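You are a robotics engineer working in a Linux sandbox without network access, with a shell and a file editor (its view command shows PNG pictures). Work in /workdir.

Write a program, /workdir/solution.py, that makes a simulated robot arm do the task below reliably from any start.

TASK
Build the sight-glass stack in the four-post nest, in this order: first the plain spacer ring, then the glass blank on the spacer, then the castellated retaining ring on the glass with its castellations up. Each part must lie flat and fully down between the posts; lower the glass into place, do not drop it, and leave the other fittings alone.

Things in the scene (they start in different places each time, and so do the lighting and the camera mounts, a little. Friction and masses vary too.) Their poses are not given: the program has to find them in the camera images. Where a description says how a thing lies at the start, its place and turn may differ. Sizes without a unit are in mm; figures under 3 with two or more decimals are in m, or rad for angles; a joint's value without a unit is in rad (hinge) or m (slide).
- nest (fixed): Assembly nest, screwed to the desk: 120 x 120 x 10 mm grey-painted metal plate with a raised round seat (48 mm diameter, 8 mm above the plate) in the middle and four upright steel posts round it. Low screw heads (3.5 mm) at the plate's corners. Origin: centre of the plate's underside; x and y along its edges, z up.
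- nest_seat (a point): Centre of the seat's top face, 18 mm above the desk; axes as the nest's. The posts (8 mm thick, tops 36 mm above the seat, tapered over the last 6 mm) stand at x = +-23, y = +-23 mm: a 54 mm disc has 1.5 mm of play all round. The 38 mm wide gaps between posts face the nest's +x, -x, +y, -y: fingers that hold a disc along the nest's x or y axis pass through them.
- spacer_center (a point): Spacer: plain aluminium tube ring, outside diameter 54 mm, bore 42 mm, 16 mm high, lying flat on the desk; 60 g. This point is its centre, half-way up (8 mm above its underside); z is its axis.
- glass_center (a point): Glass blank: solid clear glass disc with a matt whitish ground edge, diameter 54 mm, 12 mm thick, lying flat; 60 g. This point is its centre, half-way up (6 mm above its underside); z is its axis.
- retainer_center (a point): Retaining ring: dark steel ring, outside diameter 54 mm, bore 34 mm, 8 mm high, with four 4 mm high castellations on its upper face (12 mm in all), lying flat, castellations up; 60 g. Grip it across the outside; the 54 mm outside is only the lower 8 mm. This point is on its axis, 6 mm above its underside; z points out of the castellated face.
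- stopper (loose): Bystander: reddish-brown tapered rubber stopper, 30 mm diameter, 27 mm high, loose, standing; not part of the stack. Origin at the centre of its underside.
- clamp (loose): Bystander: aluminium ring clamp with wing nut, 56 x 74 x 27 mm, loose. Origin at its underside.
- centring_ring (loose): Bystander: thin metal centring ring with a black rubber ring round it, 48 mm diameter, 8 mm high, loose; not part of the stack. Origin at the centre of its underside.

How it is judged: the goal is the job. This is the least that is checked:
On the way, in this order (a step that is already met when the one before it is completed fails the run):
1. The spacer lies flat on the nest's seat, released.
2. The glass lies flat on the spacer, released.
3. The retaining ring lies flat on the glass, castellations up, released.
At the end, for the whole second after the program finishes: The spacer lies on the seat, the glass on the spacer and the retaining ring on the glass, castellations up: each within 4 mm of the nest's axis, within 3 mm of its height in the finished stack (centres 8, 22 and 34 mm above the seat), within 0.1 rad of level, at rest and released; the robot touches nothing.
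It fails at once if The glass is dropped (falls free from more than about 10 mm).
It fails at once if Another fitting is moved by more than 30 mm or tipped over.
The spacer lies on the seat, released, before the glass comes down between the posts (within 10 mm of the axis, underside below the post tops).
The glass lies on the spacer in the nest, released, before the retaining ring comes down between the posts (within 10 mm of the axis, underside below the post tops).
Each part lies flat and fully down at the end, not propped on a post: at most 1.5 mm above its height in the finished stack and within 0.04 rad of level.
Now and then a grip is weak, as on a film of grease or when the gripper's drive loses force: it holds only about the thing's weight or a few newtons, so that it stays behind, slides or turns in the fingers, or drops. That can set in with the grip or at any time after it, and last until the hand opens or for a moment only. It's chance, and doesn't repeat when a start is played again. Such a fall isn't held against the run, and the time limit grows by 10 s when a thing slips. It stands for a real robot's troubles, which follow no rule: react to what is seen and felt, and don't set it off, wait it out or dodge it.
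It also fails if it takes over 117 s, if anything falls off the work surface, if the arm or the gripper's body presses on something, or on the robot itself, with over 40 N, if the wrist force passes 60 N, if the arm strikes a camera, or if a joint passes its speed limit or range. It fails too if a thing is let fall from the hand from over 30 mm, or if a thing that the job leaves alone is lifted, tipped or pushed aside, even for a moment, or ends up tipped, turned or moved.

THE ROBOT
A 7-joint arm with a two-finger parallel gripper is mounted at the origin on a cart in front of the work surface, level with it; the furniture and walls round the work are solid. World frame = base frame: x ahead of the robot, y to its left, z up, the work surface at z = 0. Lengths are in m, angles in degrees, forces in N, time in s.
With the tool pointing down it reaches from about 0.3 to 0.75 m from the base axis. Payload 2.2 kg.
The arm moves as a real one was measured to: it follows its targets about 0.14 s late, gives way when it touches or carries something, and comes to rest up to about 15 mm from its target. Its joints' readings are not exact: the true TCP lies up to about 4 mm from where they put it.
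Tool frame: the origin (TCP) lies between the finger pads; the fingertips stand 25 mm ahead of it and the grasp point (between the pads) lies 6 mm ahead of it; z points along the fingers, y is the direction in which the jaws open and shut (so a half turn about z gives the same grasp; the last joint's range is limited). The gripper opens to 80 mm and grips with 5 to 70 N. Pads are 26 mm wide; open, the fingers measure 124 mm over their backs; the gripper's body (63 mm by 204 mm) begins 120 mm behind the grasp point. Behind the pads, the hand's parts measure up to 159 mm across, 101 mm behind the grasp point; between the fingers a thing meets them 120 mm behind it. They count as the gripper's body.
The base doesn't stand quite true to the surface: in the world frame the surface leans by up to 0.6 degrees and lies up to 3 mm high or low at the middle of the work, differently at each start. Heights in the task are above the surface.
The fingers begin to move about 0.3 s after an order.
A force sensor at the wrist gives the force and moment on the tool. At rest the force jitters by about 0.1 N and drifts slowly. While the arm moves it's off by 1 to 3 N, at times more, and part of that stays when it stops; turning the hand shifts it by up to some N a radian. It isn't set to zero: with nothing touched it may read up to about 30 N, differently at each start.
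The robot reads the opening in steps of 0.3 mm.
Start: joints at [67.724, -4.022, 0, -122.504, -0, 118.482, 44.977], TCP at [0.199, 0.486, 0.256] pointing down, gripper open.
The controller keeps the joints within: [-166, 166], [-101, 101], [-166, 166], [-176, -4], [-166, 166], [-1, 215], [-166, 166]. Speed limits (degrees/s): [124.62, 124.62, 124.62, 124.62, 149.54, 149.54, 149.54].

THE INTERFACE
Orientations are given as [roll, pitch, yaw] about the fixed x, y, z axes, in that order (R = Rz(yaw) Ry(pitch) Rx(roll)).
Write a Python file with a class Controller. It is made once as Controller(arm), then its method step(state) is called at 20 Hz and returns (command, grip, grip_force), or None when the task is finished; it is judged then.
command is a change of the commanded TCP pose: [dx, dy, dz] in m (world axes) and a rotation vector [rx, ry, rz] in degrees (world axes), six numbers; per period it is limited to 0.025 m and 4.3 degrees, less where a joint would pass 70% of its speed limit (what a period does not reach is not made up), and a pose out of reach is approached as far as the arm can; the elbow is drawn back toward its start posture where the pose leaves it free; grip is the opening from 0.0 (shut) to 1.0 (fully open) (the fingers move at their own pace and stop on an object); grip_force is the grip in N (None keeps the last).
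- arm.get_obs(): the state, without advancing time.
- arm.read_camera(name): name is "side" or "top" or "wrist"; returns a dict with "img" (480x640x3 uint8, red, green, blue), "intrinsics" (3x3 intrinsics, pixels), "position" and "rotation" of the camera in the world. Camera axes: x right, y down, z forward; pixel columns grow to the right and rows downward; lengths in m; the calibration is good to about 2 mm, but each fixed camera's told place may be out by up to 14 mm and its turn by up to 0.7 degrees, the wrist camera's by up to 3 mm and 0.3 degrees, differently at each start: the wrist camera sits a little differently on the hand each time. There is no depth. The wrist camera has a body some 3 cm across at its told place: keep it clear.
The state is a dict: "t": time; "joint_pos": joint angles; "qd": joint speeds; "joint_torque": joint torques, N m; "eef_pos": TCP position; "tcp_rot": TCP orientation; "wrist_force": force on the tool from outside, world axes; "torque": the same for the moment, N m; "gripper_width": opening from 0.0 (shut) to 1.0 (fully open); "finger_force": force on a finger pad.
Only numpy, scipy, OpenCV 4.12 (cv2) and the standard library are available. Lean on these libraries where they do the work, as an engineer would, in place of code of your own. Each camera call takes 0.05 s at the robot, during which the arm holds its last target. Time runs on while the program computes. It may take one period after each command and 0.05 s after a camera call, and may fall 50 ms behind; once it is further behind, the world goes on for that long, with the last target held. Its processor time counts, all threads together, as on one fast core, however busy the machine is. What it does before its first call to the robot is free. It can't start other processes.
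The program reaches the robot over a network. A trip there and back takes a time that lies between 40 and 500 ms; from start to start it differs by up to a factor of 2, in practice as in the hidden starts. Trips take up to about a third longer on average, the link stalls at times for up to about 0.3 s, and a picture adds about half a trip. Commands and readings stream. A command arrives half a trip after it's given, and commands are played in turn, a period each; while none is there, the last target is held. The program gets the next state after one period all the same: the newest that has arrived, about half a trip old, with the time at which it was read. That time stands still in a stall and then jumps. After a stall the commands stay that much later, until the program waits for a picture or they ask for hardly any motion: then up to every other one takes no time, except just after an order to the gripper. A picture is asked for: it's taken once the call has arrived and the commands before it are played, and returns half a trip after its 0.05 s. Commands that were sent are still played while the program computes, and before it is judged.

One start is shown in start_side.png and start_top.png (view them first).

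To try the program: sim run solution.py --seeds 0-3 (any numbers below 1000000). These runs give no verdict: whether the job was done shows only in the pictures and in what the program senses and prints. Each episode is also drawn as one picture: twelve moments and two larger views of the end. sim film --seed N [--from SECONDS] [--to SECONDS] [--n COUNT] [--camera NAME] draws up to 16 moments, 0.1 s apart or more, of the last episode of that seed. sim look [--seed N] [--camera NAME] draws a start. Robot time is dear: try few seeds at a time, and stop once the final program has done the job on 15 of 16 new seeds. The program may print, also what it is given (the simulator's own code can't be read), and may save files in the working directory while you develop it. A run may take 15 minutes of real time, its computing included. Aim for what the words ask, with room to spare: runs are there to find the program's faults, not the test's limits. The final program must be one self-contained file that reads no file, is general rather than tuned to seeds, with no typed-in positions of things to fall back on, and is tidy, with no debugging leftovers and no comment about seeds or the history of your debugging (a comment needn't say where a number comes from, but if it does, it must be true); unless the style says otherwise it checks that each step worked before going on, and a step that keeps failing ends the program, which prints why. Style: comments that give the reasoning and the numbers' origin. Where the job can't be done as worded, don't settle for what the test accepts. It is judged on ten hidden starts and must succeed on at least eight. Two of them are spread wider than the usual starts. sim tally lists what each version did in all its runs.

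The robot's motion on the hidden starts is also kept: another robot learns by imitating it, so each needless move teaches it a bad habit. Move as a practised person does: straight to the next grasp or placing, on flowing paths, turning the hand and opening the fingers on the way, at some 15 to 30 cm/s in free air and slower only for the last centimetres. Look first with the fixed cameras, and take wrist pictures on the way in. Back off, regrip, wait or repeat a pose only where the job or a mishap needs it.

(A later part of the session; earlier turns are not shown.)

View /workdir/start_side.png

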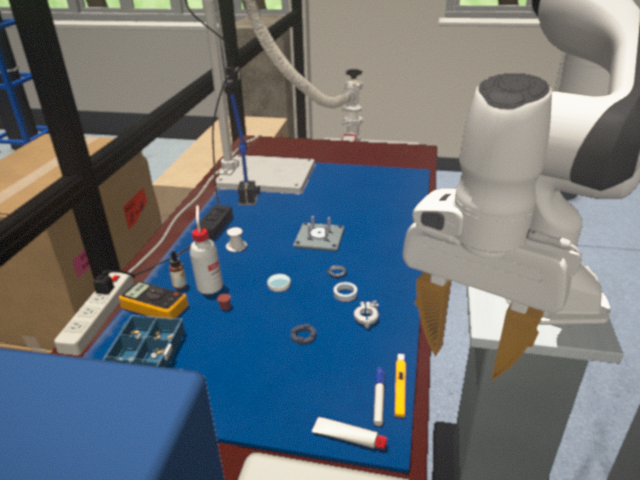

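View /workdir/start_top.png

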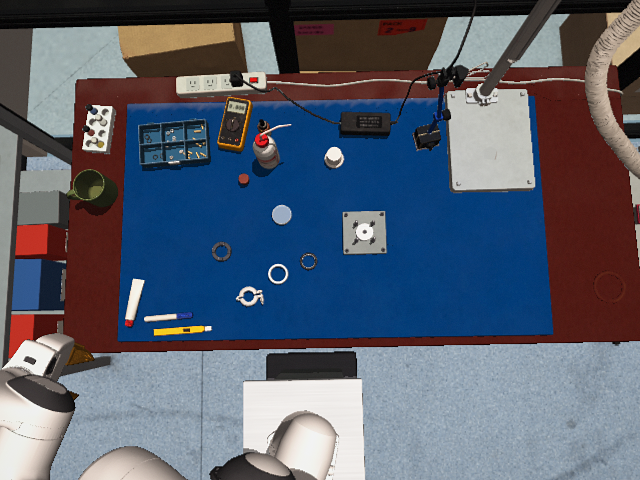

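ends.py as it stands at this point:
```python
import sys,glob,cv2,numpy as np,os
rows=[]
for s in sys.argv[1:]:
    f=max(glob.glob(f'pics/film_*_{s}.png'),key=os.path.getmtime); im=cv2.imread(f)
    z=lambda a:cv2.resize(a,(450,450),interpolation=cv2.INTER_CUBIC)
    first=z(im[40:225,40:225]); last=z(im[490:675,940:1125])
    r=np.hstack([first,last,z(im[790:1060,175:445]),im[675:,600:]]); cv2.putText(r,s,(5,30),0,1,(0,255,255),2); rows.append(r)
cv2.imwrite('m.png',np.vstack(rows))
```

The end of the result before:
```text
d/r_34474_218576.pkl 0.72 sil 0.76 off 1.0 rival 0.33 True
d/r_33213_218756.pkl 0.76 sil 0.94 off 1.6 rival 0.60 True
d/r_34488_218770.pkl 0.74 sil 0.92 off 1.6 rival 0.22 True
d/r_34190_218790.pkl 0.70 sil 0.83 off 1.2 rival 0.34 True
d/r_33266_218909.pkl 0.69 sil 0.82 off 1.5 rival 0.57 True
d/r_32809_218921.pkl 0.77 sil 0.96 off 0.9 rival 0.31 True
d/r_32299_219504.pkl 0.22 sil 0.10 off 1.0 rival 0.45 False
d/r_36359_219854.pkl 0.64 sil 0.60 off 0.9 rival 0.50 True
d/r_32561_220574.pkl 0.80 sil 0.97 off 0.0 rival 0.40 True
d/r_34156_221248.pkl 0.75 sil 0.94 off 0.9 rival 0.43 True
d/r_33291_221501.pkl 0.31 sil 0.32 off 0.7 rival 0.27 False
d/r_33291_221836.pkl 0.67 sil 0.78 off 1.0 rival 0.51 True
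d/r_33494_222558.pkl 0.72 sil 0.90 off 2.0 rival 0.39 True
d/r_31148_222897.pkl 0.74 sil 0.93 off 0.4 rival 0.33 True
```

```bash
cd /workdir && md5sum solution.py; sim run solution.py --seeds 106; sim run solution.py --seeds 110-114
```

```text
b54a2d655fd5f7f8a3ca4fd83a08f257  solution.py
seed 106: ran (35.46 s, 0.33 s of it while the program computed)
  peaks (forces smoothed over 0.04 s; joint_speed as a share of its limit): {'wrist_N': 6.18, 'joint_speed': 0.32}
  printed:
      6.9 s  spacer: gripped
     11.5 s  spacer: stopped -2.2 mm from its height in the stack
     12.5 s  the spacer is seated
     18.1 s  glass: gripped
     23.0 s  glass: stopped -2.1 mm from its height in the stack
     24.1 s  the glass is seated
     28.9 s  retainer: gripped
     32.5 s  retainer: stopped -1.0 mm from its height in the stack
     34.0 s  the retainer is seated
     34.0 s  done: the stack is built
seed 106 drawn, picture: /workdir/pics/film_31_106.png
1 run
seed 110: ran (32.85 s, 0.1 s of it while the program computed)
  peaks (forces smoothed over 0.04 s; joint_speed as a share of its limit): {'wrist_N': 6.41, 'joint_speed': 0.39}
  printed:
      6.7 s  spacer: gripped
     10.7 s  spacer: stopped -0.7 mm from its height in the stack
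     11.2 s  the spacer is seated
     17.0 s  glass: gripped
     21.4 s  glass: stopped -0.8 mm from its height in the stack
     22.0 s  the glass is seated
     26.5 s  retainer: gripped
     29.9 s  retainer: stopped -0.8 mm from its height in the stack
     31.4 s  the retainer is seated
     31.4 s  done: the stack is built
seed 111: ran (35.23 s, 0.15 s of it while the program computed)
  peaks (forces smoothed over 0.04 s; joint_speed as a share of its limit): {'wrist_N': 10.22, 'joint_speed': 0.31}
  printed:
      6.2 s  spacer: gripped
     11.5 s  spacer: stopped -0.5 mm from its height in the stack
     12.0 s  the spacer is seated
     17.6 s  glass: gripped
     22.0 s  glass: stopped +0.4 mm from its height in the stack
     22.6 s  the glass is seated
     28.1 s  retainer: gripped
     32.2 s  retainer: stopped +0.3 mm from its height in the stack
     33.8 s  the retainer is seated
     33.8 s  done: the stack is built
seed 112: ran (35.25 s, 0.15 s of it while the program computed)
  peaks (forces smoothed over 0.04 s; joint_speed as a share of its limit): {'wrist_N': 5.66, 'joint_speed': 0.46}
  printed:
      8.1 s  spacer: gripped
     12.3 s  spacer: stopped -0.7 mm from its height in the stack
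     12.9 s  the spacer is seated
     18.7 s  glass: gripped
     21.5 s  glass: it has slid 5.0 mm in the grip
     23.2 s  glass: stopped -0.1 mm from its height in the stack
     23.8 s  the glass is seated
     28.5 s  retainer: gripped
     32.2 s  retainer: stopped -0.4 mm from its height in the stack
     33.8 s  the retainer is seated
     33.8 s  done: the stack is built
seed 113: ran (39.57 s, 0.17 s of it while the program computed)
  peaks (forces smoothed over 0.04 s; joint_speed as a share of its limit): {'wrist_N': 10.81, 'joint_speed': 0.31}
  printed:
      6.7 s  spacer: the grip feels weak; gripping again
      8.8 s  spacer: gripped
     14.5 s  spacer: stopped +0.1 mm from its height in the stack
     15.0 s  the spacer is seated
     21.0 s  glass: gripped
     23.8 s  glass: it has slid 3.8 mm in the grip
     25.4 s  glass: stopped -0.2 mm from its height in the stack
     25.9 s  the glass is seated
     31.9 s  retainer: gripped
     36.5 s  retainer: stopped -0.5 mm from its height in the stack
     38.1 s  the retainer is seated
     38.1 s  done: the stack is built
seed 114: ran (37.32 s, 0.09 s of it while the program computed)
  peaks (forces smoothed over 0.04 s; joint_speed as a share of its limit): {'wrist_N': 7.18, 'joint_speed': 0.36}
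  printed:
      6.6 s  spacer: the grip feels weak; gripping again
      8.5 s  spacer: gripped
     13.1 s  spacer: stopped -0.4 mm from its height in the stack
     13.7 s  the spacer is seated
     19.1 s  glass: gripped
     23.2 s  glass: stopped -0.3 mm from its height in the stack
     23.8 s  the glass is seated
     29.7 s  retainer: gripped
     34.3 s  retainer: stopped -0.1 mm from its height in the stack
     35.9 s  the retainer is seated
     35.9 s  done: the stack is built
seed 110 drawn, picture: /workdir/pics/film_36_110.png
seed 111 drawn, picture: /workdir/pics/film_36_111.png
seed 112 drawn, picture: /workdir/pics/film_36_112.png
seed 113 drawn, picture: /workdir/pics/film_36_113.png
seed 114 drawn, picture: /workdir/pics/film_36_114.png
5 run
```

```bash
cd /workdir && sim run solution.py --seeds 115-120 | grep -v "is seated\|gripped$"
```

```bash
cd /workdir && python3 ends.py 110 111 112 113; cp m.png m1.png; python3 ends.py 114 115 116 117; cp m.png m2.png
```

View /workdir/m1.png

View /workdir/m2.png

```text
seed 115: ran (33.1 s, 0.09 s of it while the program computed)
  peaks (forces smoothed over 0.04 s; joint_speed as a share of its limit): {'wrist_N': 8.11, 'joint_speed': 0.33}
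  printed:
     11.3 s  spacer: stopped -0.2 mm from its height in the stack
     20.9 s  glass: stopped -1.1 mm from its height in the stack
     30.2 s  retainer: stopped -1.2 mm from its height in the stack
     31.7 s  done: the stack is built
seed 116: ran (37.05 s, 0.12 s of it while the program computed)
  peaks (forces smoothed over 0.04 s; joint_speed as a share of its limit): {'wrist_N': 11.99, 'joint_speed': 0.25}
  printed:
     12.9 s  spacer: stopped -0.5 mm from its height in the stack
     22.0 s  glass: stopped -0.1 mm from its height in the stack
     27.5 s  retainer: the grip feels weak; gripping again
     33.7 s  retainer: stopped -0.4 mm from its height in the stack
     35.6 s  done: the stack is built
seed 117: ran (38.27 s, 0.12 s of it while the program computed)
  peaks (forces smoothed over 0.04 s; joint_speed as a share of its limit): {'wrist_N': 11.99, 'joint_speed': 0.35}
  printed:
     12.5 s  spacer: stopped -0.0 mm from its height in the stack
     22.9 s  glass: stopped +0.2 mm from its height in the stack
     35.0 s  retainer: stopped +0.1 mm from its height in the stack
     36.8 s  done: the stack is built
seed 118: ran (38.63 s, 0.12 s of it while the program computed)
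  peaks (forces smoothed over 0.04 s; joint_speed as a share of its limit): {'wrist_N': 7.4, 'joint_speed': 0.29}
  printed:
     14.2 s  spacer: stopped -0.2 mm from its height in the stack
     24.3 s  glass: stopped +0.0 mm from its height in the stack
     35.3 s  retainer: stopped -0.1 mm from its height in the stack
     37.2 s  done: the stack is built
seed 119: ran (35.31 s, 0.13 s of it while the program computed)
  peaks (forces smoothed over 0.04 s; joint_speed as a share of its limit): {'wrist_N': 12.34, 'joint_speed': 0.33}
  printed:
     11.0 s  spacer: stopped -0.1 mm from its height in the stack
     20.6 s  glass: stopped +0.0 mm from its height in the stack
     32.5 s  retainer: stopped +0.4 mm from its height in the stack
     33.9 s  done: the stack is built
seed 120: ran (37.94 s, 0.08 s of it while the program computed)
  peaks (forces smoothed over 0.04 s; joint_speed as a share of its limit): {'wrist_N': 10.4, 'joint_speed': 0.37}
  printed:
     11.9 s  spacer: stopped +0.4 mm from its height in the stack
     24.2 s  glass: stopped +0.1 mm from its height in the stack
     34.8 s  retainer: stopped +0.1 mm from its height in the stack
     36.5 s  done: the stack is built
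seed 115 drawn, picture: /workdir/pics/film_42_115.png
seed 116 drawn, picture: /workdir/pics/film_42_116.png
seed 117 drawn, picture: /workdir/pics/film_42_117.png
seed 118 drawn, picture: /workdir/pics/film_42_118.png
seed 119 drawn, picture: /workdir/pics/film_42_119.png
seed 120 drawn, picture: /workdir/pics/film_42_120.png
6 run
```

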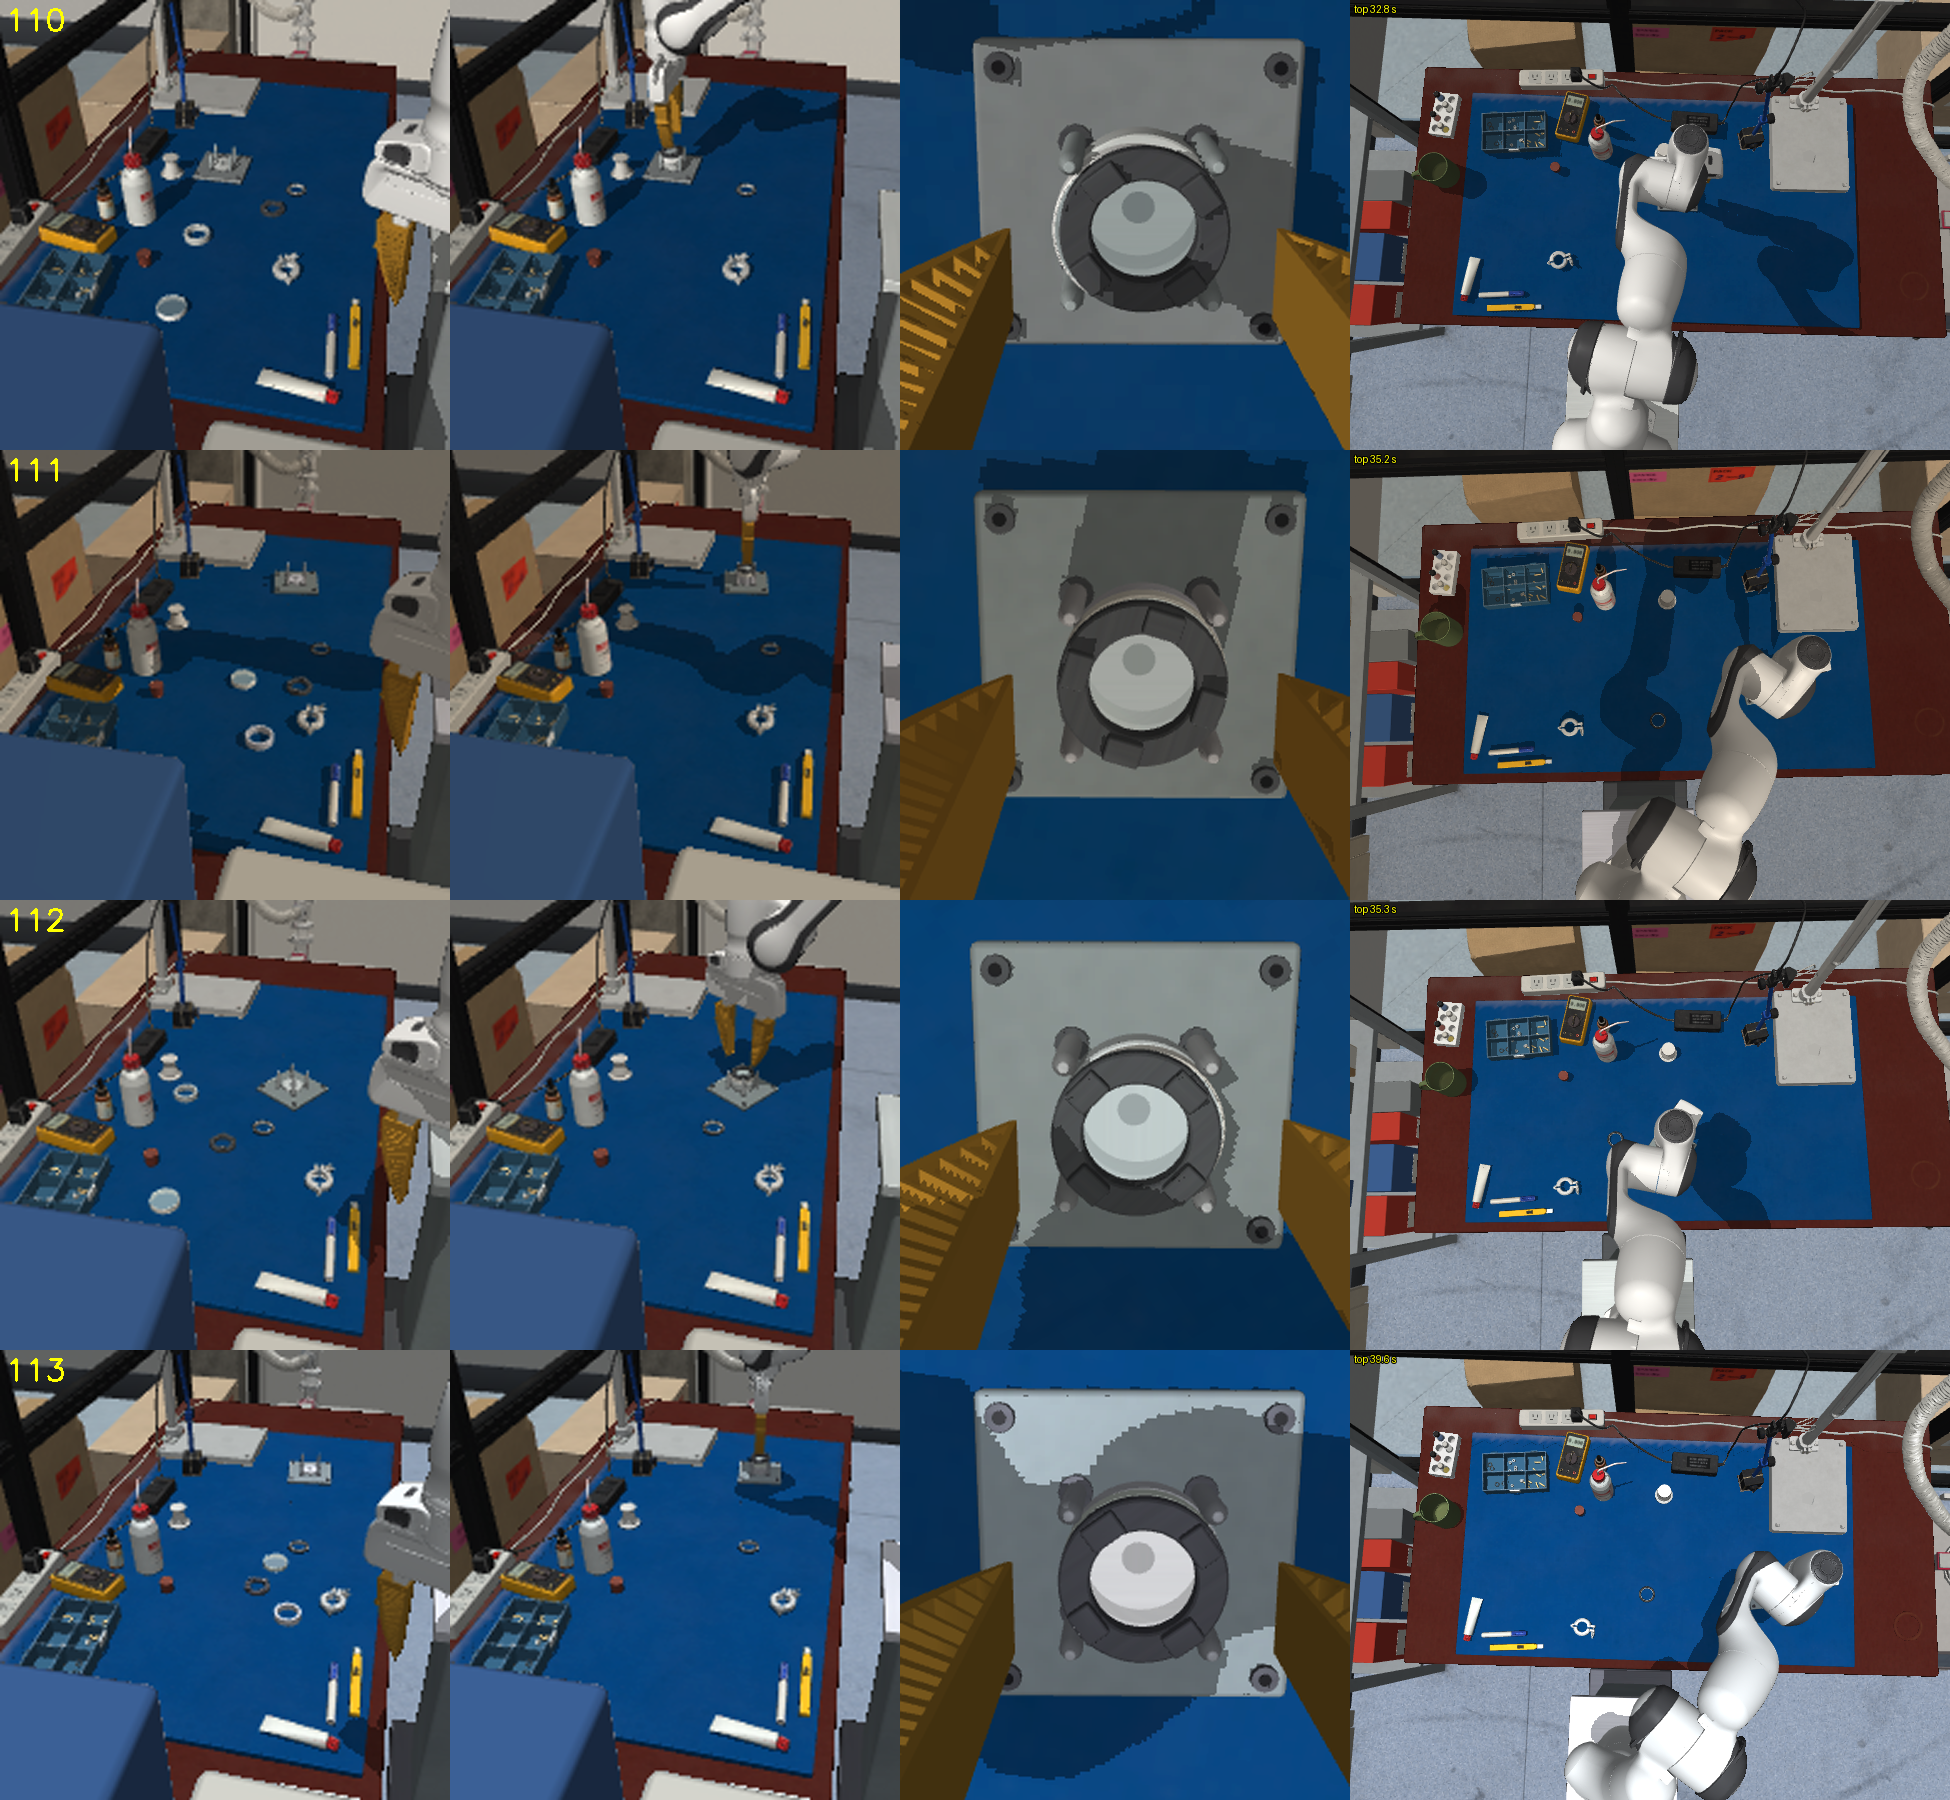

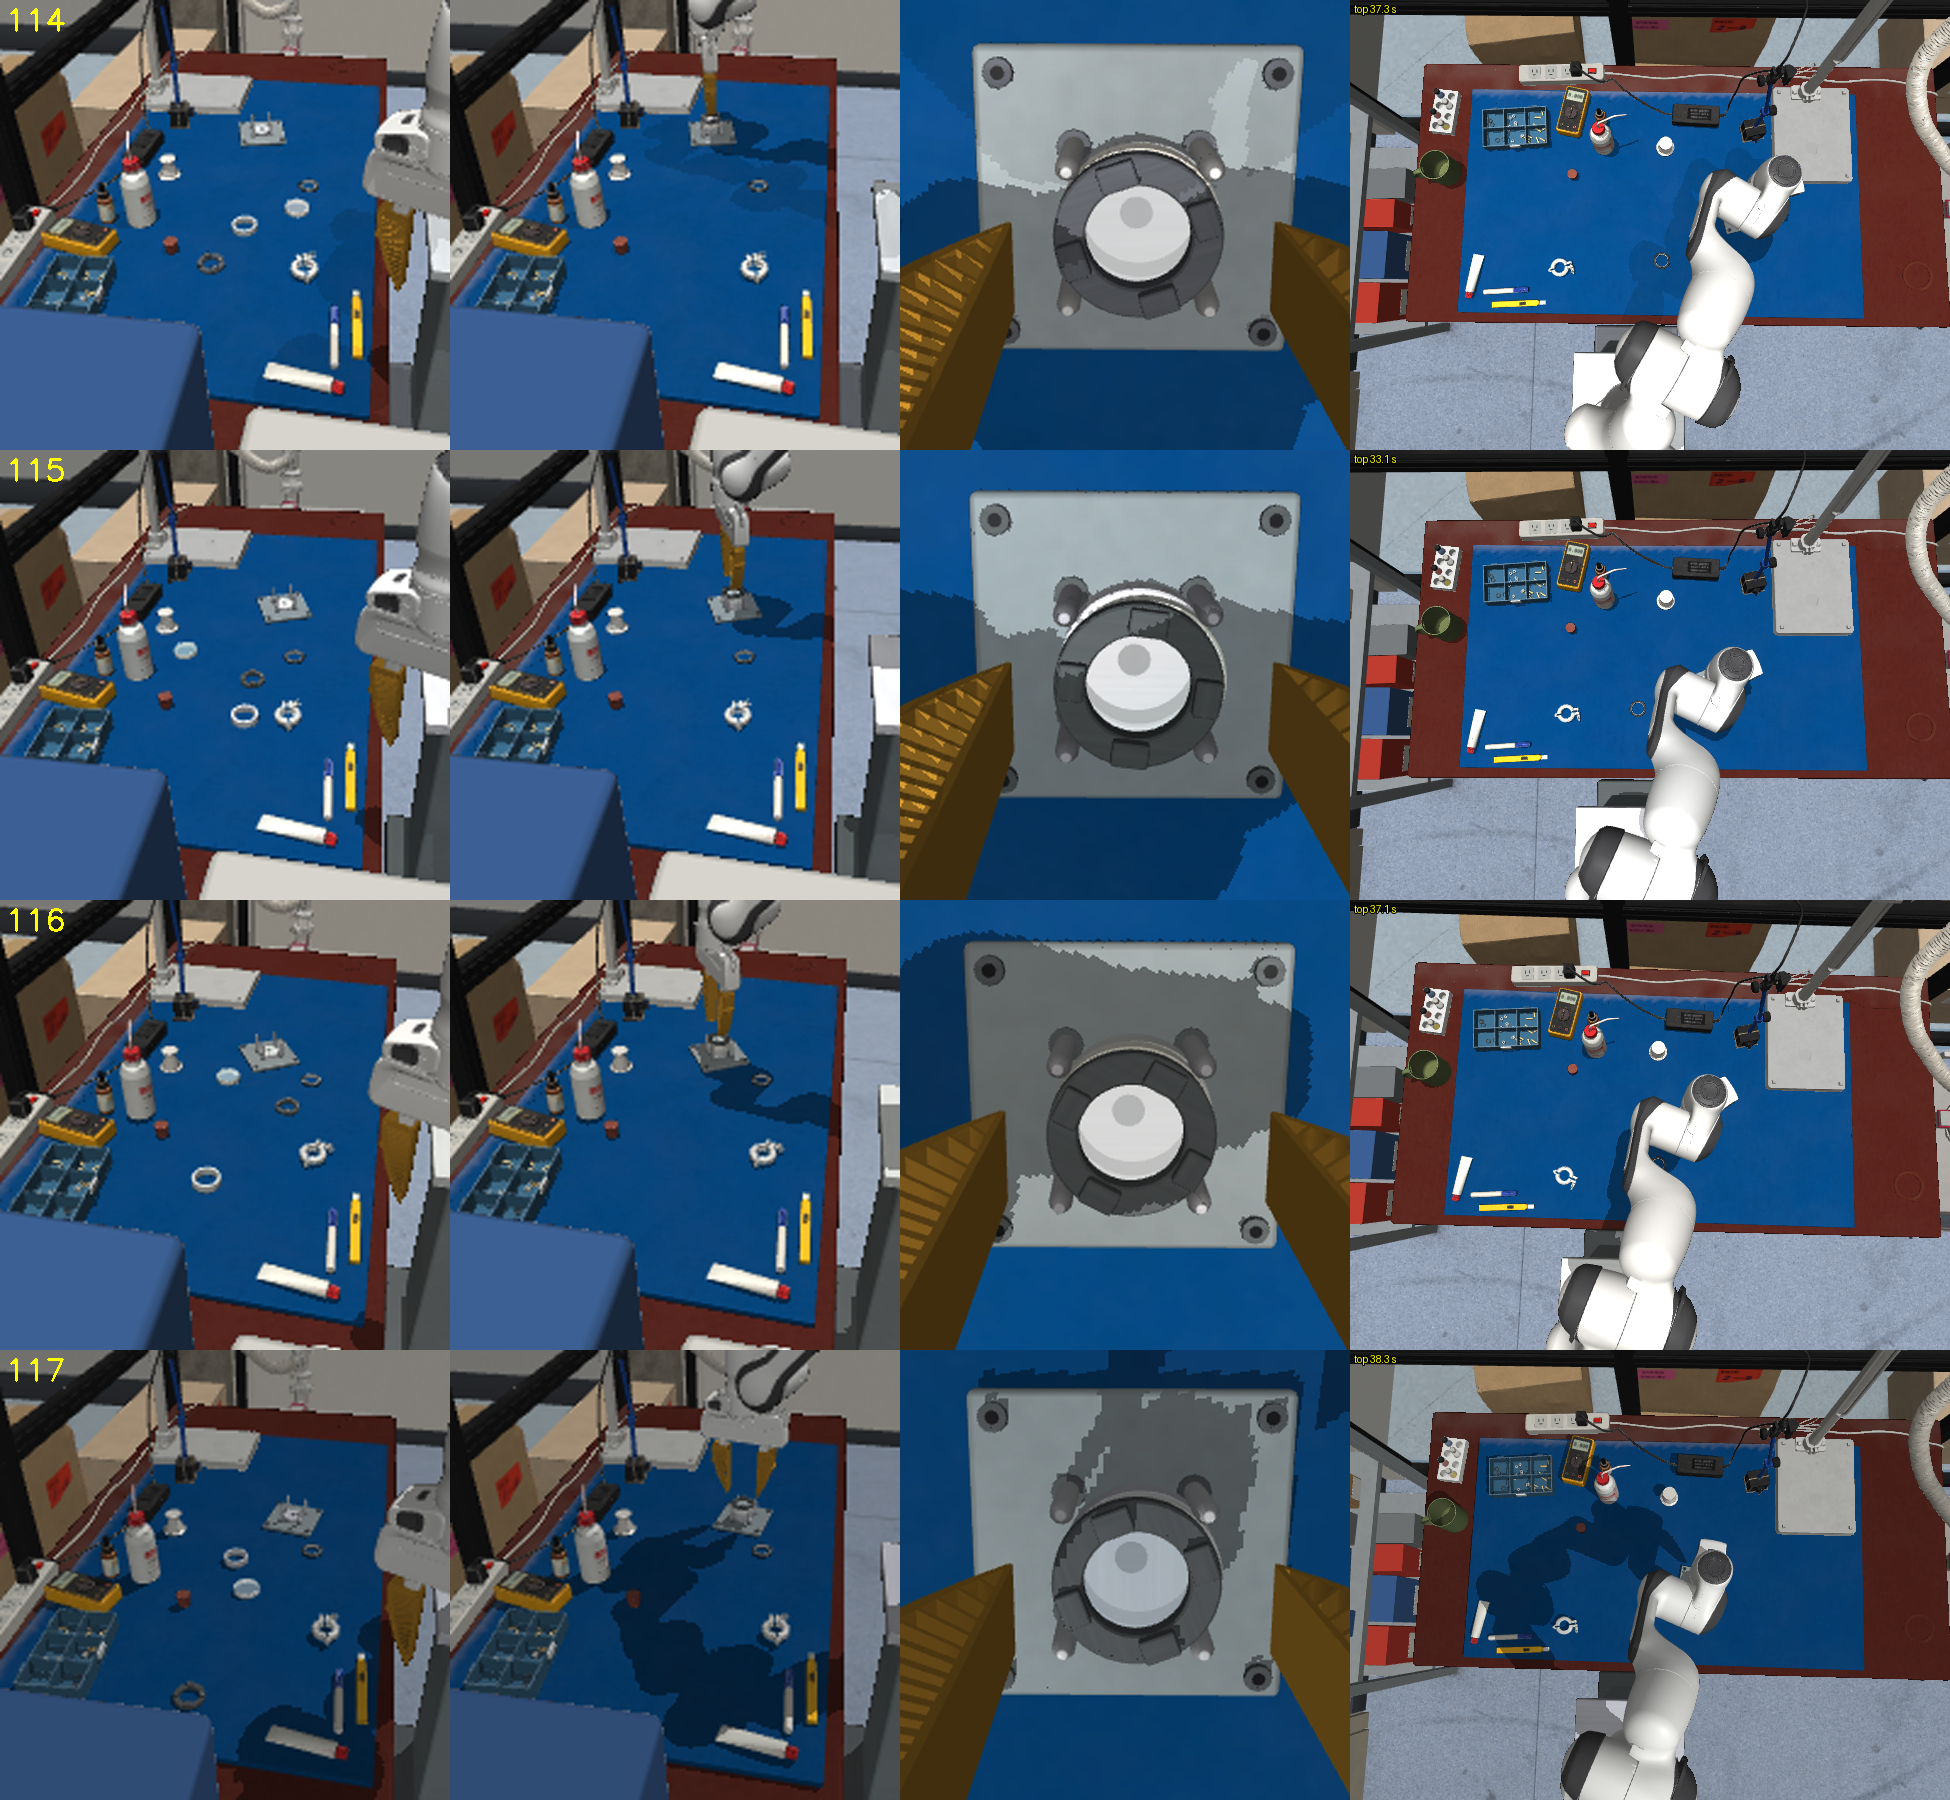

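```bash
cd /workdir && sim run solution.py --seeds 121-125 | grep -v "is seated\|gripped$"; python3 ends.py 118 119 120 121; cp m.png m1.png; python3 ends.py 122 123 124 125; cp m.png m2.png
```

View /workdir/m1.png

View /workdir/m2.png

```text
seed 121: ran (35.32 s, 0.12 s of it while the program computed)
  peaks (forces smoothed over 0.04 s; joint_speed as a share of its limit): {'wrist_N': 7.59, 'joint_speed': 0.31}
  printed:
     12.6 s  spacer: stopped -0.3 mm from its height in the stack
     22.2 s  glass: stopped -0.4 mm from its height in the stack
     32.2 s  retainer: stopped -0.4 mm from its height in the stack
     33.9 s  done: the stack is built
seed 122: ran (35.47 s, 0.14 s of it while the program computed)
  peaks (forces smoothed over 0.04 s; joint_speed as a share of its limit): {'wrist_N': 7.3, 'joint_speed': 0.24}
  printed:
     12.0 s  spacer: stopped -0.3 mm from its height in the stack
     22.8 s  glass: stopped -0.5 mm from its height in the stack
     32.6 s  retainer: stopped -0.5 mm from its height in the stack
     34.0 s  done: the stack is built
seed 123: ran (40.06 s, 0.12 s of it while the program computed)
  peaks (forces smoothed over 0.04 s; joint_speed as a share of its limit): {'wrist_N': 11.23, 'joint_speed': 0.53}
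  printed:
     12.1 s  spacer: stopped -0.3 mm from its height in the stack
     23.8 s  glass: stopped +0.1 mm from its height in the stack
     30.3 s  retainer: the grip feels weak; gripping again
     37.0 s  retainer: stopped -0.1 mm from its height in the stack
     38.6 s  done: the stack is built
seed 124: ran (32.47 s, 0.1 s of it while the program computed)
  peaks (forces smoothed over 0.04 s; joint_speed as a share of its limit): {'wrist_N': 7.87, 'joint_speed': 0.29}
  printed:
     11.3 s  spacer: stopped -0.2 mm from its height in the stack
     20.0 s  glass: stopped -0.4 mm from its height in the stack
     29.6 s  retainer: stopped -0.3 mm from its height in the stack
     31.0 s  done: the stack is built
seed 125: ran (34.22 s, 0.11 s of it while the program computed)
  peaks (forces smoothed over 0.04 s; joint_speed as a share of its limit): {'wrist_N': 6.73, 'joint_speed': 0.45}
  printed:
     12.0 s  spacer: stopped -0.4 mm from its height in the stack
     20.0 s  glass: it has slid 5.4 mm in the grip
     21.7 s  glass: stopped -0.3 mm from its height in the stack
     31.1 s  retainer: stopped -0.9 mm from its height in the stack
     32.7 s  done: the stack is built
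seed 121 drawn, picture: /workdir/pics/film_47_121.png
seed 122 drawn, picture: /workdir/pics/film_47_122.png
seed 123 drawn, picture: /workdir/pics/film_47_123.png
seed 124 drawn, picture: /workdir/pics/film_47_124.png
seed 125 drawn, picture: /workdir/pics/film_47_125.png
5 run
```

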